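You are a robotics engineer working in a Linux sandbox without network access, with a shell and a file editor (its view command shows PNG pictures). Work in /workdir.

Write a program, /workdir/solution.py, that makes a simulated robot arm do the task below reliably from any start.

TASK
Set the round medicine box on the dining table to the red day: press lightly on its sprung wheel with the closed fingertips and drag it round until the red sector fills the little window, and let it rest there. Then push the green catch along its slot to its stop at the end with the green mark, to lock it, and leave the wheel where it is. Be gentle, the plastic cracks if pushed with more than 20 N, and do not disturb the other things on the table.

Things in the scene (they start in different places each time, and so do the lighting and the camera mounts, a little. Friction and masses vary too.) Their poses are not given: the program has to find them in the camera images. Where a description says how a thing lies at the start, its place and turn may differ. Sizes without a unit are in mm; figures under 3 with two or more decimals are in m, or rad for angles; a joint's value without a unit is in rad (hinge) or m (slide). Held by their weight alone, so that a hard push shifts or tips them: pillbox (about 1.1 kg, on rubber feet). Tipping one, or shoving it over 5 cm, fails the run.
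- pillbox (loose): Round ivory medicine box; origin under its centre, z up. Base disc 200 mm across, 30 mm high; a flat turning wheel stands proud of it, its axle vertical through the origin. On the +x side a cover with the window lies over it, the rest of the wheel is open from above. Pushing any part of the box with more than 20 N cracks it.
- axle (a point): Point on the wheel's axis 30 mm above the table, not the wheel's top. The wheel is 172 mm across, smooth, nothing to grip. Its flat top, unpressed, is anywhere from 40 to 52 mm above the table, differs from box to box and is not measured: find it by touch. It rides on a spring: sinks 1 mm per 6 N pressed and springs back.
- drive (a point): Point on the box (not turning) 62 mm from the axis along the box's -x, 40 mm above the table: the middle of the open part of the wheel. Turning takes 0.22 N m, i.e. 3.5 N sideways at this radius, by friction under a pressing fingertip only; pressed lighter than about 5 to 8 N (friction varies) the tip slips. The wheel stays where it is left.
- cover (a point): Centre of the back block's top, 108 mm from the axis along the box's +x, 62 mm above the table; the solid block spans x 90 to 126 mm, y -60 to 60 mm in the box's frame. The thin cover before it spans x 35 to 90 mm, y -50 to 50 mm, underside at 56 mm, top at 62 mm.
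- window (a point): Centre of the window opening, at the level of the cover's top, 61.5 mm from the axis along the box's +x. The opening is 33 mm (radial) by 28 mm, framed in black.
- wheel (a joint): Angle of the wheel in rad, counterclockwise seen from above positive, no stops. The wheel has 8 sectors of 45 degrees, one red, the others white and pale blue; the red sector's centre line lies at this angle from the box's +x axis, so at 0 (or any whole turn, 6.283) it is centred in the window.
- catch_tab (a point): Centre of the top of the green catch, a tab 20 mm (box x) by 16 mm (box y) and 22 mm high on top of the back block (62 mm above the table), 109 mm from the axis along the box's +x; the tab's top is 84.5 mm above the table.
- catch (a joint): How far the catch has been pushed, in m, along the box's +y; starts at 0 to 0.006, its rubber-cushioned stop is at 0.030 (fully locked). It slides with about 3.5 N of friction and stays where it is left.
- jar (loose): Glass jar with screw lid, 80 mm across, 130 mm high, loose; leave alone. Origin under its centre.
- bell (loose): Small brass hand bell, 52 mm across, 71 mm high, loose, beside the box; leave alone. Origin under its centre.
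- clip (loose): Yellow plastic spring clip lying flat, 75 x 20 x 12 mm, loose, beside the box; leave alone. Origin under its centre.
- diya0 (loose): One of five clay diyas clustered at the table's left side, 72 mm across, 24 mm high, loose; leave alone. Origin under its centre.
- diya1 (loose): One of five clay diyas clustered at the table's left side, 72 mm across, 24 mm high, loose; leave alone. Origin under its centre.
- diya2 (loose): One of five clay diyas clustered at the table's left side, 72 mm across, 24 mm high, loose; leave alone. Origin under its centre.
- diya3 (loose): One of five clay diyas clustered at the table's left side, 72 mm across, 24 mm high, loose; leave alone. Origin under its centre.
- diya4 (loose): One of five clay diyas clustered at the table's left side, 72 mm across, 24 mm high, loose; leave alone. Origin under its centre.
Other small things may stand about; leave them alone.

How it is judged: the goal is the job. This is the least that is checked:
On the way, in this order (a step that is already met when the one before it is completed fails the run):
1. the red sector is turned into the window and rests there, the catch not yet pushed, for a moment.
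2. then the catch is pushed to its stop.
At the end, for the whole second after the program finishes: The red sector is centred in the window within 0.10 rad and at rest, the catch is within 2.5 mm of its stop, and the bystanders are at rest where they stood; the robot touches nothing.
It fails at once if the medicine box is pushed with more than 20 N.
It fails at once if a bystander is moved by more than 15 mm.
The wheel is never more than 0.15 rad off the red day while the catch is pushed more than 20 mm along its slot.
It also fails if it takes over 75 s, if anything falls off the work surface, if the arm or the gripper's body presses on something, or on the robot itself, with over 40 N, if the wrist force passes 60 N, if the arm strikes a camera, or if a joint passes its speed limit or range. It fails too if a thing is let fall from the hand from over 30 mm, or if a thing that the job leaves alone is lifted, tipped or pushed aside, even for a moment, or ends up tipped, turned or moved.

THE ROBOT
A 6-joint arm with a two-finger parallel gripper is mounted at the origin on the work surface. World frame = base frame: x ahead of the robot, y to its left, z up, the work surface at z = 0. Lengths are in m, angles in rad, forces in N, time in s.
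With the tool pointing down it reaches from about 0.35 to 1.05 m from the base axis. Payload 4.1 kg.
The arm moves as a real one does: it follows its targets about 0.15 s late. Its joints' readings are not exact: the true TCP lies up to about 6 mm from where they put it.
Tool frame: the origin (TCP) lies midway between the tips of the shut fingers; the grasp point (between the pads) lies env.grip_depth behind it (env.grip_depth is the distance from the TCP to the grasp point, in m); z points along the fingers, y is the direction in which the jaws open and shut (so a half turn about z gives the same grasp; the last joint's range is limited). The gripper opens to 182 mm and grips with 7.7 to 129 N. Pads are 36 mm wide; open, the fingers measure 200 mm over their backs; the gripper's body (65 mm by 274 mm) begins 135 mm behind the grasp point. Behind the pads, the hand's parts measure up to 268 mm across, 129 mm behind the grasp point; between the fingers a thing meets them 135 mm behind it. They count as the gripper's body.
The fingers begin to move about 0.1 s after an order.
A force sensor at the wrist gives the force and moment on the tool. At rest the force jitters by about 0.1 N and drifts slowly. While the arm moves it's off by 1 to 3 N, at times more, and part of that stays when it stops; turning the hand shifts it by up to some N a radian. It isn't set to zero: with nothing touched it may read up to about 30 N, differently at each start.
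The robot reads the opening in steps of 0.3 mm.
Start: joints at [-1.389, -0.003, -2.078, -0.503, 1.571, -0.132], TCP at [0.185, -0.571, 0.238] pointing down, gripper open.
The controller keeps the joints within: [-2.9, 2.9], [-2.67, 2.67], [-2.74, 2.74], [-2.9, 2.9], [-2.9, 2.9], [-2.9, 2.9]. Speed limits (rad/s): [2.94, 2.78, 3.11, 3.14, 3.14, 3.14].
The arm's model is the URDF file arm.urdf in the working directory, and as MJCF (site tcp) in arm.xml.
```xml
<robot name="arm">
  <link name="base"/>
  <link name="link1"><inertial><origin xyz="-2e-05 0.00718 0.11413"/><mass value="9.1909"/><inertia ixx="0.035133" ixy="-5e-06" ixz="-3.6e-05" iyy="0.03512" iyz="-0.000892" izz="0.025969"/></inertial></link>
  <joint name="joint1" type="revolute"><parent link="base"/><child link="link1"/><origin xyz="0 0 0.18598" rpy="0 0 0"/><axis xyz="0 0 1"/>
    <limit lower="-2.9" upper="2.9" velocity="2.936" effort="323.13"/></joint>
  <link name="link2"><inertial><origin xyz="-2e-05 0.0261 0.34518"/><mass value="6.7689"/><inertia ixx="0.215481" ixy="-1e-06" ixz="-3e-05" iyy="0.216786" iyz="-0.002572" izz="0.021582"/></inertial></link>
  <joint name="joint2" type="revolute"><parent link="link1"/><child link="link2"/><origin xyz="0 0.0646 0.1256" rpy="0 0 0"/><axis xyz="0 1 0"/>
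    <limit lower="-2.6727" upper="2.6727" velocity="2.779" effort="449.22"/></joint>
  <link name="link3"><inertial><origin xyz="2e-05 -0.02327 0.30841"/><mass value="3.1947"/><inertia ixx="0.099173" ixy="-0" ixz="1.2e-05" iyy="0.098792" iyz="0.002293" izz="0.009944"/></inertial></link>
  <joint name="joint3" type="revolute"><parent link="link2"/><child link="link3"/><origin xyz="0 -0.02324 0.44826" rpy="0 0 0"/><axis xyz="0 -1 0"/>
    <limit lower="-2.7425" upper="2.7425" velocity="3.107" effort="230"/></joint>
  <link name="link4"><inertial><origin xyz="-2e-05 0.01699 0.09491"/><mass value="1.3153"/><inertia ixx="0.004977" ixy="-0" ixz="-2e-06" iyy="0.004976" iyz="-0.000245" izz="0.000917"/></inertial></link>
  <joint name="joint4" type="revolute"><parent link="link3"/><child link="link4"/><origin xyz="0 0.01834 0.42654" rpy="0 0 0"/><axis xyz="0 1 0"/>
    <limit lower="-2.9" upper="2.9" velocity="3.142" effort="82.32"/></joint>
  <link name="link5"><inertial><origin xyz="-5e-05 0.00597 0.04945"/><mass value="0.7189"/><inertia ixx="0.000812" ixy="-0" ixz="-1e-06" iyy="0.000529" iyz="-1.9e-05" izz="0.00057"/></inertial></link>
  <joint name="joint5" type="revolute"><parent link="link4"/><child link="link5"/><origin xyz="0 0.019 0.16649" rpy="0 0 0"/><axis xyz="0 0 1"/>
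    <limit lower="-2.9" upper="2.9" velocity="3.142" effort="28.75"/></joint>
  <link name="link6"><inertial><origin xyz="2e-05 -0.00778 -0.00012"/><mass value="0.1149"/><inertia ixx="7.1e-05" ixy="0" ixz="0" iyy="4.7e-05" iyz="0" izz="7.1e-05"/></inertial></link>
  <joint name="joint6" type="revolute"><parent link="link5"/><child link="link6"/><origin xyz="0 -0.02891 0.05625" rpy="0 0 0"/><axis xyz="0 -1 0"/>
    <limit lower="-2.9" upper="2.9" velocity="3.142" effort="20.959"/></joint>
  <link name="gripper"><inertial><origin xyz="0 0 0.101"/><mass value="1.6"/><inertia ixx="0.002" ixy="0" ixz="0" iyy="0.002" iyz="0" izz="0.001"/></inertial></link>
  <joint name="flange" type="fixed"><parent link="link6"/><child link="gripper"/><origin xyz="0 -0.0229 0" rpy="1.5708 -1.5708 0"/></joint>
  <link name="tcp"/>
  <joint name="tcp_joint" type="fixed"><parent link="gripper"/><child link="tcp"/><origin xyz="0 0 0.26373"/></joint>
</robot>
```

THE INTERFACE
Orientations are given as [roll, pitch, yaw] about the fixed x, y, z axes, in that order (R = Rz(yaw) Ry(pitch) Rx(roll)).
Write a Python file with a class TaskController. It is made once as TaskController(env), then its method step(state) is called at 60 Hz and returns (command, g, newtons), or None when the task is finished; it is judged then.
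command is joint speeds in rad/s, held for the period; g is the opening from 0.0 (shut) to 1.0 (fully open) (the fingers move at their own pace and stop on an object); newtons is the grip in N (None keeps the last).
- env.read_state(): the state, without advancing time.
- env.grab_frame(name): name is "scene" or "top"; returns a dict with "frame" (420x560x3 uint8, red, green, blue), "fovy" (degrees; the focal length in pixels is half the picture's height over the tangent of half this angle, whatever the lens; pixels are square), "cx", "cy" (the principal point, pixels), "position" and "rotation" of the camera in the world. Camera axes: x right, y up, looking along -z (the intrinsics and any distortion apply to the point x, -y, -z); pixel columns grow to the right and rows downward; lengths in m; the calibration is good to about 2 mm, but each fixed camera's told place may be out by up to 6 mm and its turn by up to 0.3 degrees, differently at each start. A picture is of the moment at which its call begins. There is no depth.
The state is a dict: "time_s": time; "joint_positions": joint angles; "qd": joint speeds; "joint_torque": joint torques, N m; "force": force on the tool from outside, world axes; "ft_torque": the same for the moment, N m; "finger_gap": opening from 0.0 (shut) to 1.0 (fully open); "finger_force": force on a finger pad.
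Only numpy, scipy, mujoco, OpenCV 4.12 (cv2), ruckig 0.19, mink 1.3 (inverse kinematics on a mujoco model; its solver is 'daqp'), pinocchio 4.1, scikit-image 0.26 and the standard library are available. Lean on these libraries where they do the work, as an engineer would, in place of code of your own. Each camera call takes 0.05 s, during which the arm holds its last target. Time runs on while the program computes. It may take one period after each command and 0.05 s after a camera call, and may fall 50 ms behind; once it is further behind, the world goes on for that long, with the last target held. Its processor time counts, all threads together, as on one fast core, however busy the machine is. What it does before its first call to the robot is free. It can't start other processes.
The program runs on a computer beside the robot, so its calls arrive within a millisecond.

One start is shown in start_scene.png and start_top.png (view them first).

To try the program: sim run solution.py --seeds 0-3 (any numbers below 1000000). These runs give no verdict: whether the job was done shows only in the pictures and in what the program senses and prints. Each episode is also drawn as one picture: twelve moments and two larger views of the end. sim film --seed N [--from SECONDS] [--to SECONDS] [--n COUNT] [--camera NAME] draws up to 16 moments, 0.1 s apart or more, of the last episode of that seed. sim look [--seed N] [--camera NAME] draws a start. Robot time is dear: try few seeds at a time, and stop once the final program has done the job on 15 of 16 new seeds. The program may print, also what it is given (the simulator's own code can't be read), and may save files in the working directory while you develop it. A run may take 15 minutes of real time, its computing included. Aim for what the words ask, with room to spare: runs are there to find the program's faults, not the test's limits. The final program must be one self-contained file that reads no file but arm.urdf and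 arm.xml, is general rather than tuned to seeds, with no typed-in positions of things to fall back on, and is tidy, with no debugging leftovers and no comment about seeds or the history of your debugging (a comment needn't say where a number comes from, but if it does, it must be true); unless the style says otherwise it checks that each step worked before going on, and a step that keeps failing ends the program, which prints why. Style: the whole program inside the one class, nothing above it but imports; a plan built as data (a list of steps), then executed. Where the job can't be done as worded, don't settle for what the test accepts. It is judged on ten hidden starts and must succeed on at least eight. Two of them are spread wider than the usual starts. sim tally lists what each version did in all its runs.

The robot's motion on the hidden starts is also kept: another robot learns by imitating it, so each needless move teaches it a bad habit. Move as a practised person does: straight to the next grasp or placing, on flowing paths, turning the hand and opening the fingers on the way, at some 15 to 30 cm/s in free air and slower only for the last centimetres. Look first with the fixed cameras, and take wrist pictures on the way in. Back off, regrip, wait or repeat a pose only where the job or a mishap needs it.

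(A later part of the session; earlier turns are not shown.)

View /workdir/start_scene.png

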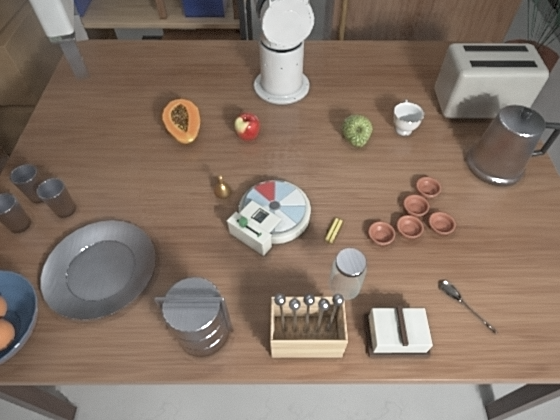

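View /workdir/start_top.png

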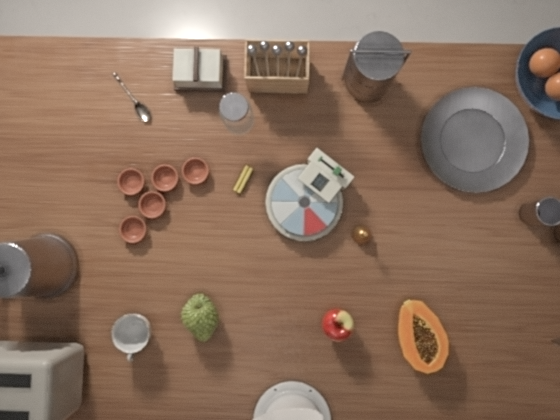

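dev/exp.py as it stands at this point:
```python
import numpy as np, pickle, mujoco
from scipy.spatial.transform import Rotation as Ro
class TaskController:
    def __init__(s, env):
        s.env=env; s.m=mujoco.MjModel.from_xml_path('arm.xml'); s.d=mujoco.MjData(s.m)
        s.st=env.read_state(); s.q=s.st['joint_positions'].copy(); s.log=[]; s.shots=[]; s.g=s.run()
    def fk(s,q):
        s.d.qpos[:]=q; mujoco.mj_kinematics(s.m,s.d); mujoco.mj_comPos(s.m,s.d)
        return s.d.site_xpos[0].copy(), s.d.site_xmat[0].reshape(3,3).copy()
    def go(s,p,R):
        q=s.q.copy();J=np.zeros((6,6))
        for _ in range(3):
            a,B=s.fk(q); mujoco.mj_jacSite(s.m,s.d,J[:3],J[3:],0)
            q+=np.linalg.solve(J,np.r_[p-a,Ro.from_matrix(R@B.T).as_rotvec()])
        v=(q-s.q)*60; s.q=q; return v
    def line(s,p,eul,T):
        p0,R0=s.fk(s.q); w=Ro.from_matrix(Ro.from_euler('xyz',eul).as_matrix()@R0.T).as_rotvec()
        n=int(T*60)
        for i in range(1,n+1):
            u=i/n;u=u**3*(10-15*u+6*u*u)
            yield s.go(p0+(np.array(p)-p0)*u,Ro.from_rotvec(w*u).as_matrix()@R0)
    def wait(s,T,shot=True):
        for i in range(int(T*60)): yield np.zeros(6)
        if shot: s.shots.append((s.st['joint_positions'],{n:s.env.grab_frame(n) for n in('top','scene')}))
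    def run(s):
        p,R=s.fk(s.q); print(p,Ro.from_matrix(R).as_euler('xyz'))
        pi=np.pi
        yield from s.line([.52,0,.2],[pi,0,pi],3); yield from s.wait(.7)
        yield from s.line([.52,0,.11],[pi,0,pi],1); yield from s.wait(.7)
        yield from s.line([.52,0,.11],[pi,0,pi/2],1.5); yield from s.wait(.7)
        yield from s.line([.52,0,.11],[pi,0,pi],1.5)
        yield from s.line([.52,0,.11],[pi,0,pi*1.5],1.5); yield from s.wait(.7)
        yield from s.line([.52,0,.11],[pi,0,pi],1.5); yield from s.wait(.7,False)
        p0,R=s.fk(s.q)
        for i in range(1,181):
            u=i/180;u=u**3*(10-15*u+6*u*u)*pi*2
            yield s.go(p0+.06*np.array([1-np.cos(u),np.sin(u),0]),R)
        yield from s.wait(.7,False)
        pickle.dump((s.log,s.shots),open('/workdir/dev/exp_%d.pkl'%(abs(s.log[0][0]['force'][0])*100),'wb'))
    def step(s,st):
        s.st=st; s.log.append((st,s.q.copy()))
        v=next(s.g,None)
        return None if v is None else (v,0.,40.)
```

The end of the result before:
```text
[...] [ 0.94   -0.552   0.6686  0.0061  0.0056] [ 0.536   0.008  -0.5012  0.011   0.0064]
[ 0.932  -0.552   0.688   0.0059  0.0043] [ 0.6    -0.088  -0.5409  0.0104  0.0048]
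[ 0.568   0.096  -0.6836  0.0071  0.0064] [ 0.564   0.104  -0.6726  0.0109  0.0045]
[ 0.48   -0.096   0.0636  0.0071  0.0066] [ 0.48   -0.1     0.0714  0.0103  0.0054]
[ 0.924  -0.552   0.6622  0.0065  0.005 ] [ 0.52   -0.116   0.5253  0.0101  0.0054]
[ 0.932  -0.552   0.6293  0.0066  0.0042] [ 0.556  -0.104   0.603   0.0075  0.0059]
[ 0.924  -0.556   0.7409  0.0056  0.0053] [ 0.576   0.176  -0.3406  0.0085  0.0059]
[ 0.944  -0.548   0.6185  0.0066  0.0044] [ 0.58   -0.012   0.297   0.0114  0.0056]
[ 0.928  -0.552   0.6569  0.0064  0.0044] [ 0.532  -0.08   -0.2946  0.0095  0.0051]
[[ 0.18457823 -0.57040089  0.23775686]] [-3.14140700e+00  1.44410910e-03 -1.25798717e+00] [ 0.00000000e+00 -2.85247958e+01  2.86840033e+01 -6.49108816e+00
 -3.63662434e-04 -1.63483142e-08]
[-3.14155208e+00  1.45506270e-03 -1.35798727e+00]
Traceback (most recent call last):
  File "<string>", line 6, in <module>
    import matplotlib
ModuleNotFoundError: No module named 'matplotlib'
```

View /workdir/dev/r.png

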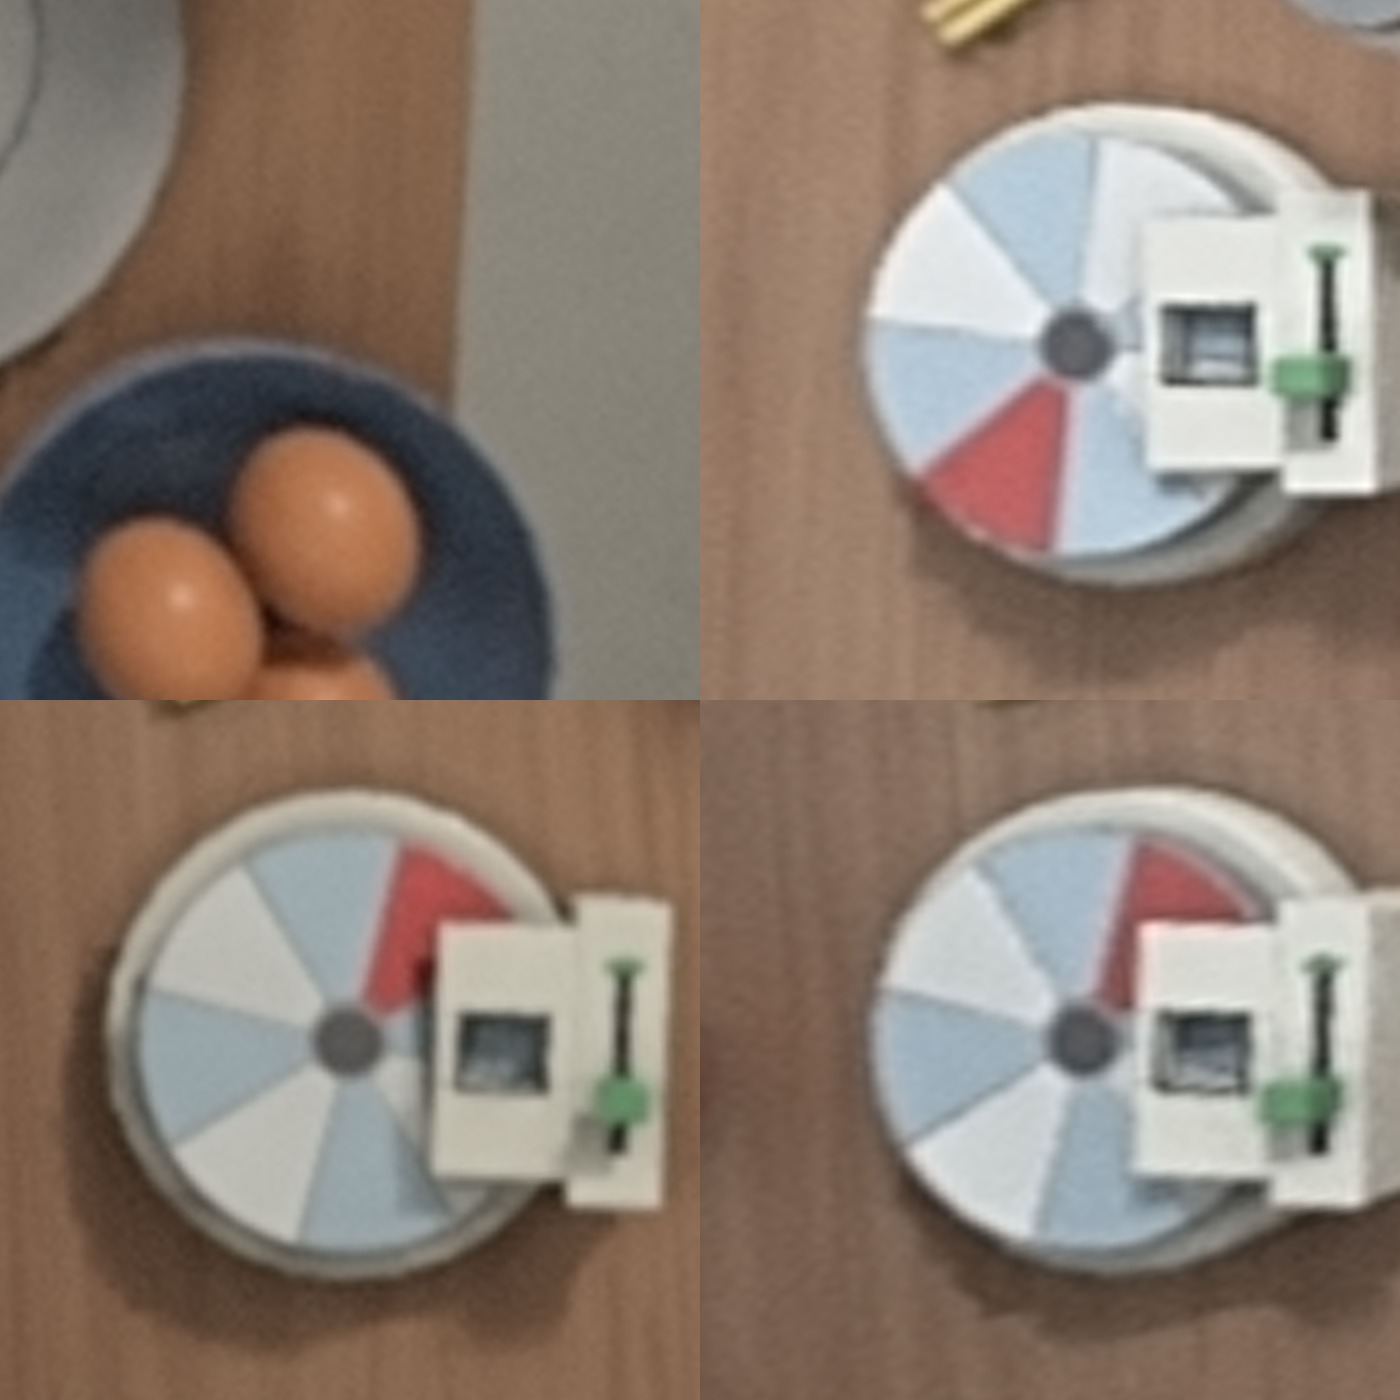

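```bash
cd /workdir; sed -i 's/\[pi,0,pi\]/[pi,0,0]/g; s/\[pi,0,pi\*1.5\]/[pi,0,-pi\/2]/' dev/exp.py; sim run dev/exp.py --seeds 10-11; ls pics dev
cat > dev/plot.py <<'E'
import cv2,numpy as np
def plot(panels,name,W=1500,H=230):
    out=[]
    for title,t,Y in panels:
        Y=np.array(Y,float).reshape(len(t),-1);t=np.array(t); im=np.full((H,W,3),255,'u1'); lo,hi=np.nanmin(Y),np.nanmax(Y)+1e-9
        X=lambda t_:(60+(t_-t[0])/(t[-1]-t[0])*(W-70)); Z=lambda y:H-15-(y-lo)/(hi-lo)*(H-35)
        for y in np.linspace(lo,hi,5):
            cv2.line(im,(60,int(Z(y))),(W,int(Z(y))),(220,)*3); cv2.putText(im,'%.3g'%y,(0,int(Z(y))),0,.45,(0,0,0))
        for k in range(int(t[0])+1,int(t[-1])+1):
            cv2.line(im,(int(X(k)),0),(int(X(k)),H),(220,)*3); cv2.putText(im,str(k),(int(X(k)),H-2),0,.4,(0,0,0))
        for j in range(Y.shape[1]):
            cv2.polylines(im,[np.c_[X(t),Z(Y[:,j])].astype('i4')],False,[(0,0,255),(0,160,0),(255,0,0),(0,0,0),(200,0,200),(0,180,220)][j%6],1,cv2.LINE_AA)
        cv2.putText(im,title,(70,14),0,.5,(0,0,0)); out.append(im)
    cv2.imwrite(name,np.vstack(out))
E
cat > dev/an.py <<'E'
import pickle,glob,numpy as np,mujoco,cv2
from plot import plot
m=mujoco.MjModel.from_xml_path('arm.xml');d=mujoco.MjData(m)
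def fk(q):
    d.qpos[:]=q;mujoco.mj_forward(m,d);return d.site_xpos[0].copy()
P=[]
for f in sorted(glob.glob('dev/exp_*.pkl')):
    log,shots=pickle.load(open(f,'rb'));t=[s['time_s'] for s,_ in log]
    F=np.array([s['force'] for s,_ in log]);print(F[0])
    p=np.array([fk(s['joint_positions']) for s,_ in log]);pt=np.array([fk(q) for _,q in log])
    lag=np.array([np.interp(np.array(t)-.15,t,pt[:,i]) for i in range(3)]).T
    P+=[('F',t,F-F[0]),('M',t,[s['ft_torque'] for s,_ in log]),('err vs delayed mm',t,(p-lag)*1e3)]
    print((p-pt)[-1])
plot(P,'dev/p.png')
cv2.imwrite('dev/s.png',cv2.resize(np.vstack([np.hstack([s[c]['frame'][a:a+280,160:420,::-1] for _,s in shots]) for c,a in(('top',100),('scene',0))]),None,fx=1.9,fy=1.9,interpolation=cv2.INTER_CUBIC))
E
python3 dev/an.py
```

View /workdir/dev/p.png

View /workdir/dev/s.png

```text
seed 10: ran (18.9 s)
  peaks (forces smoothed over 0.04 s; joint_speed as a share of its limit): {'wrist_N': 2.19, 'joint_speed': 0.6}
  printed:
    [ 0.18457893 -0.57040315  0.23774906] [-3.14138089e+00  1.45420377e-03 -1.25798950e+00]
seed 11: ran (18.9 s)
  peaks (forces smoothed over 0.04 s; joint_speed as a share of its limit): {'wrist_N': 2.2, 'joint_speed': 0.61}
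  printed:
    [ 0.18458947 -0.57040533  0.23775863] [-3.14138634e+00  1.41073053e-03 -1.25800271e+00]
seed 10 drawn, picture: /workdir/pics/film_14_10.png
seed 11 drawn, picture: /workdir/pics/film_14_11.png
2 run
dev:
crop.py
exp.py
exp_151.pkl
exp_328.pkl
g_1799225309325.pkl
g_1799225309334.pkl
g_1799225309453.pkl
g_1799225309599.pkl
g_1799225325806.pkl
g_1799225325807.pkl
g_1799225325841.pkl
g_1799225325960.pkl
g_1799225329449.pkl
g_1799225329914.pkl
g_1799225329997.pkl
g_1799225330503.pkl
grab.py
r.png
scene.png
top.png
vis.py

pics:
film_14_10.png
film_14_11.png
[1.51169906 7.27851258 4.24110823]
[ 0.0006419  -0.00020487  0.0006518 ]
[-3.28855641  2.16558709 -2.60118823]
[ 0.00061311 -0.00020664  0.00061647]
```

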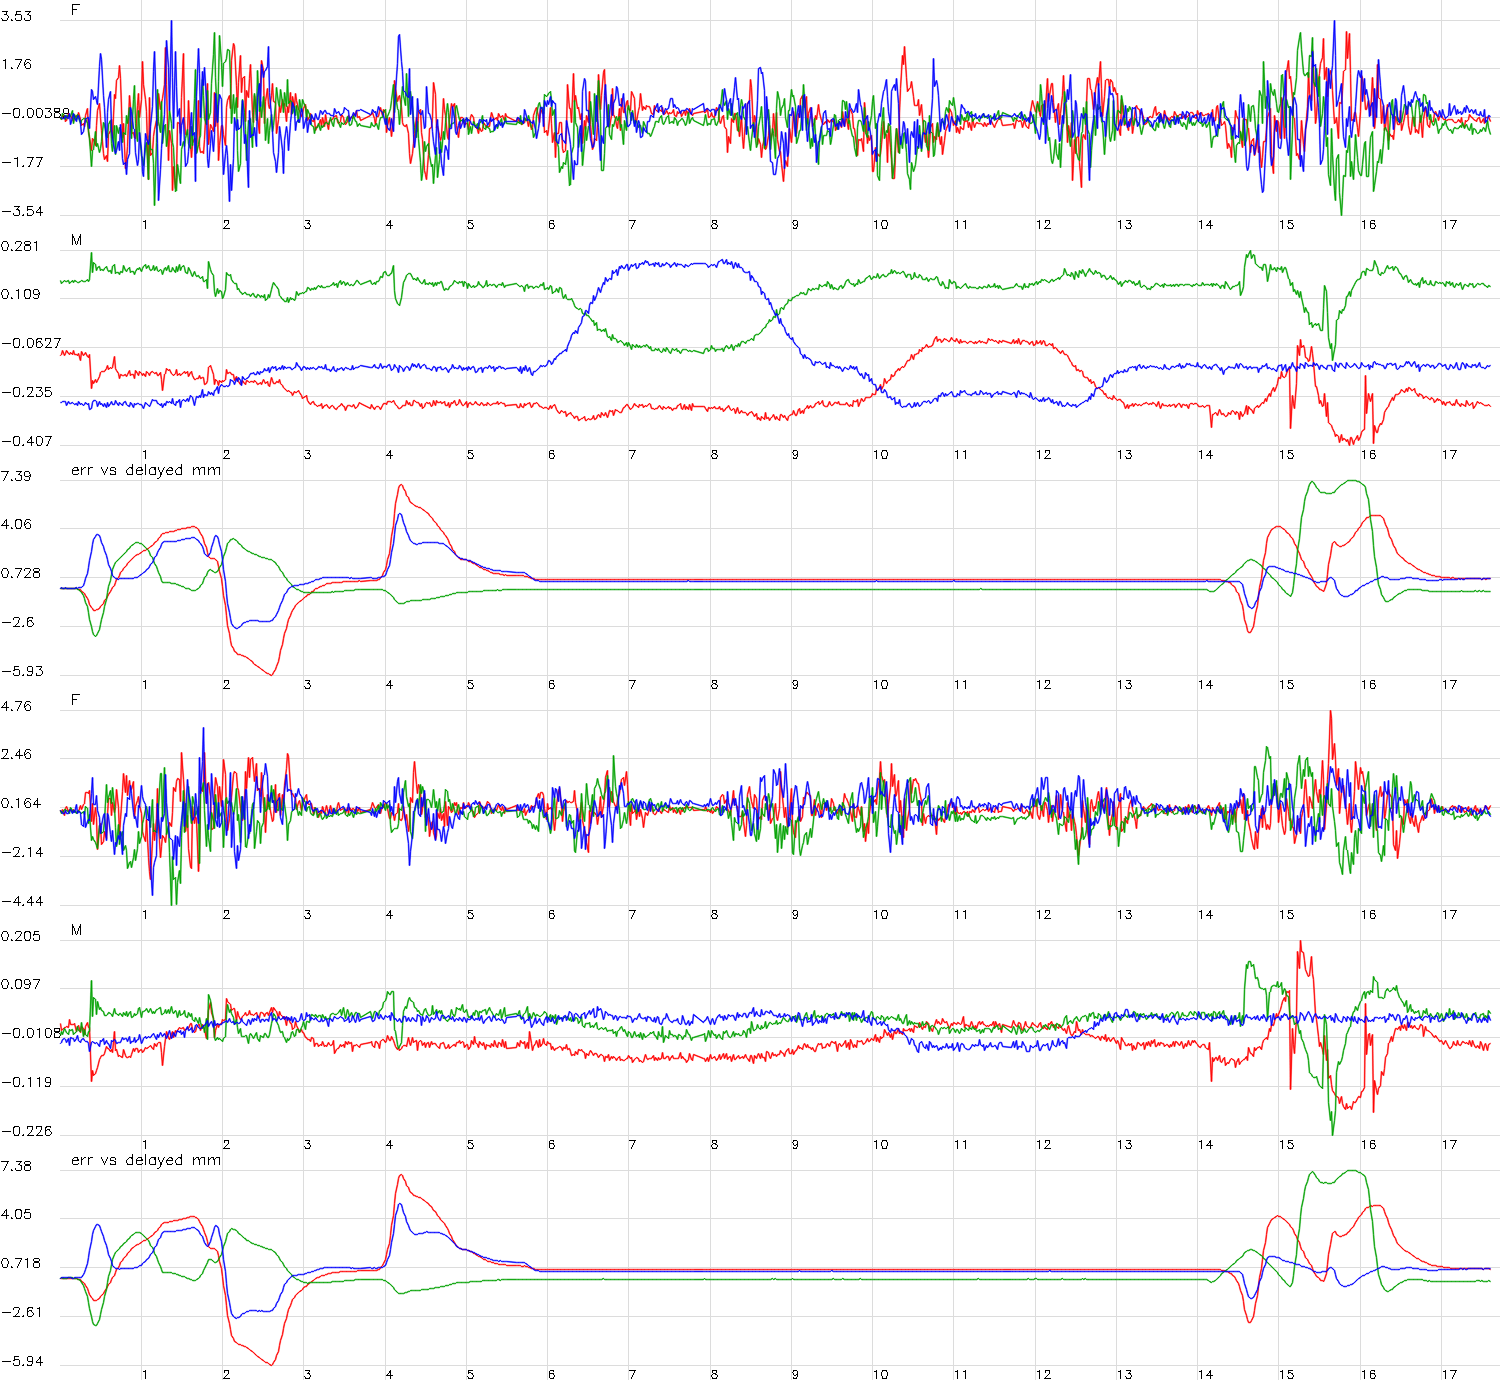

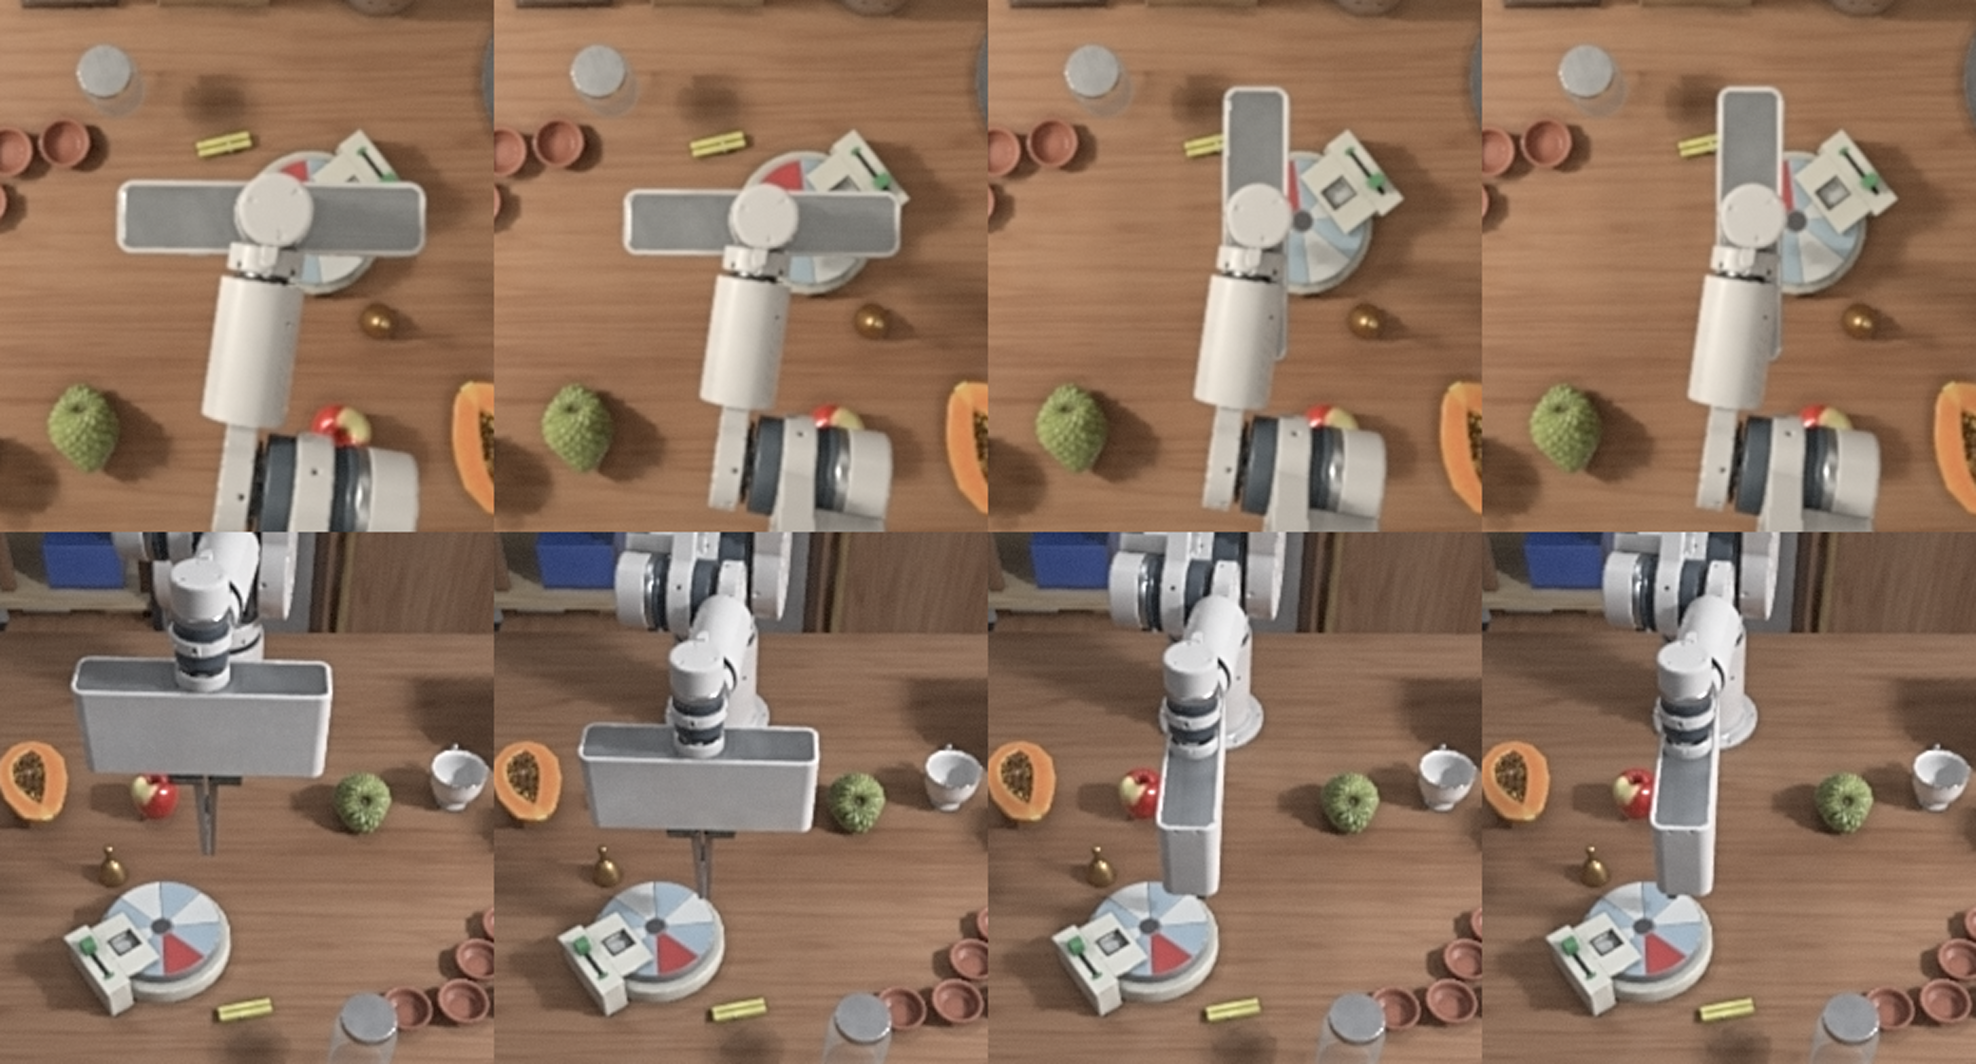

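```bash
cd /workdir; cat > dev/an2.py <<'E'
import pickle,glob,numpy as np,mujoco
from plot import plot
m=mujoco.MjModel.from_xml_path('arm.xml');d=mujoco.MjData(m)
log,shots=pickle.load(open('dev/exp_151.pkl','rb'));t=np.array([s['time_s'] for s,_ in log])
q=np.array([s['joint_positions'] for s,_ in log]);qt=np.array([x for _,x in log]);qd=np.array([s['qd'] for s,_ in log]);tau=np.array([s['joint_torque'] for s,_ in log])
B=[]
for a,b in zip(q,qd):
    d.qpos[:]=a;d.qvel[:]=b;mujoco.mj_forward(m,d);B.append(d.qfrc_bias.copy())
B=np.array(B);P=[]
vt=np.gradient(qt,t,axis=0)
for j in range(6):
    best=[]
    for D in np.arange(0,.2,.01):
        e=np.interp(t-D,t,qt[:,j])-q[:,j]
        A=np.c_[qd[:,j],np.tanh(qd[:,j]/.01),np.gradient(qd[:,j],t),t*0+1]
        c=np.linalg.lstsq(A,e,rcond=None)[0];best.append((np.std(e-A@c),D,c))
    print(j,min(best,key=lambda x:x[0]))
    if j<4:
        P+=[(f'j{j+1} vt, qd',t,np.c_[vt[:,j],qd[:,j]]),(f'j{j+1} err mrad (delay .15), tau-bias',t,np.c_[1e3*(np.interp(t-.15,t,qt[:,j])-q[:,j]),(tau-B)[:,j]-(tau-B)[0,j]])]
plot(P,'dev/p.png',W=1900,H=200)
E
python3 dev/an2.py
```

View /workdir/dev/p.png

```text
0 (np.float64(0.0026438312069649835), np.float64(0.16), array([-0.01864612,  0.00318155, -0.00170231, -0.00131924]))
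1 (np.float64(0.0029002166137018694), np.float64(0.19), array([-0.04853081,  0.00272811,  0.0002185 ,  0.000474  ]))
2 (np.float64(0.0030735823800140793), np.float64(0.19), array([-0.05049303,  0.00547929,  0.0001818 , -0.00034698]))
3 (np.float64(0.001724055071922211), np.float64(0.19), array([-0.06430963,  0.00463638, -0.00214264,  0.00097423]))
4 (np.float64(4.0505165607759385e-05), np.float64(0.19), array([ 7.01952218e-02, -7.22426978e-04,  3.00377066e-06,  6.00231318e-06]))
5 (np.float64(0.002222364751497043), np.float64(0.05), array([ 0.09129834,  0.00189053, -0.00037764, -0.00015772]))
```

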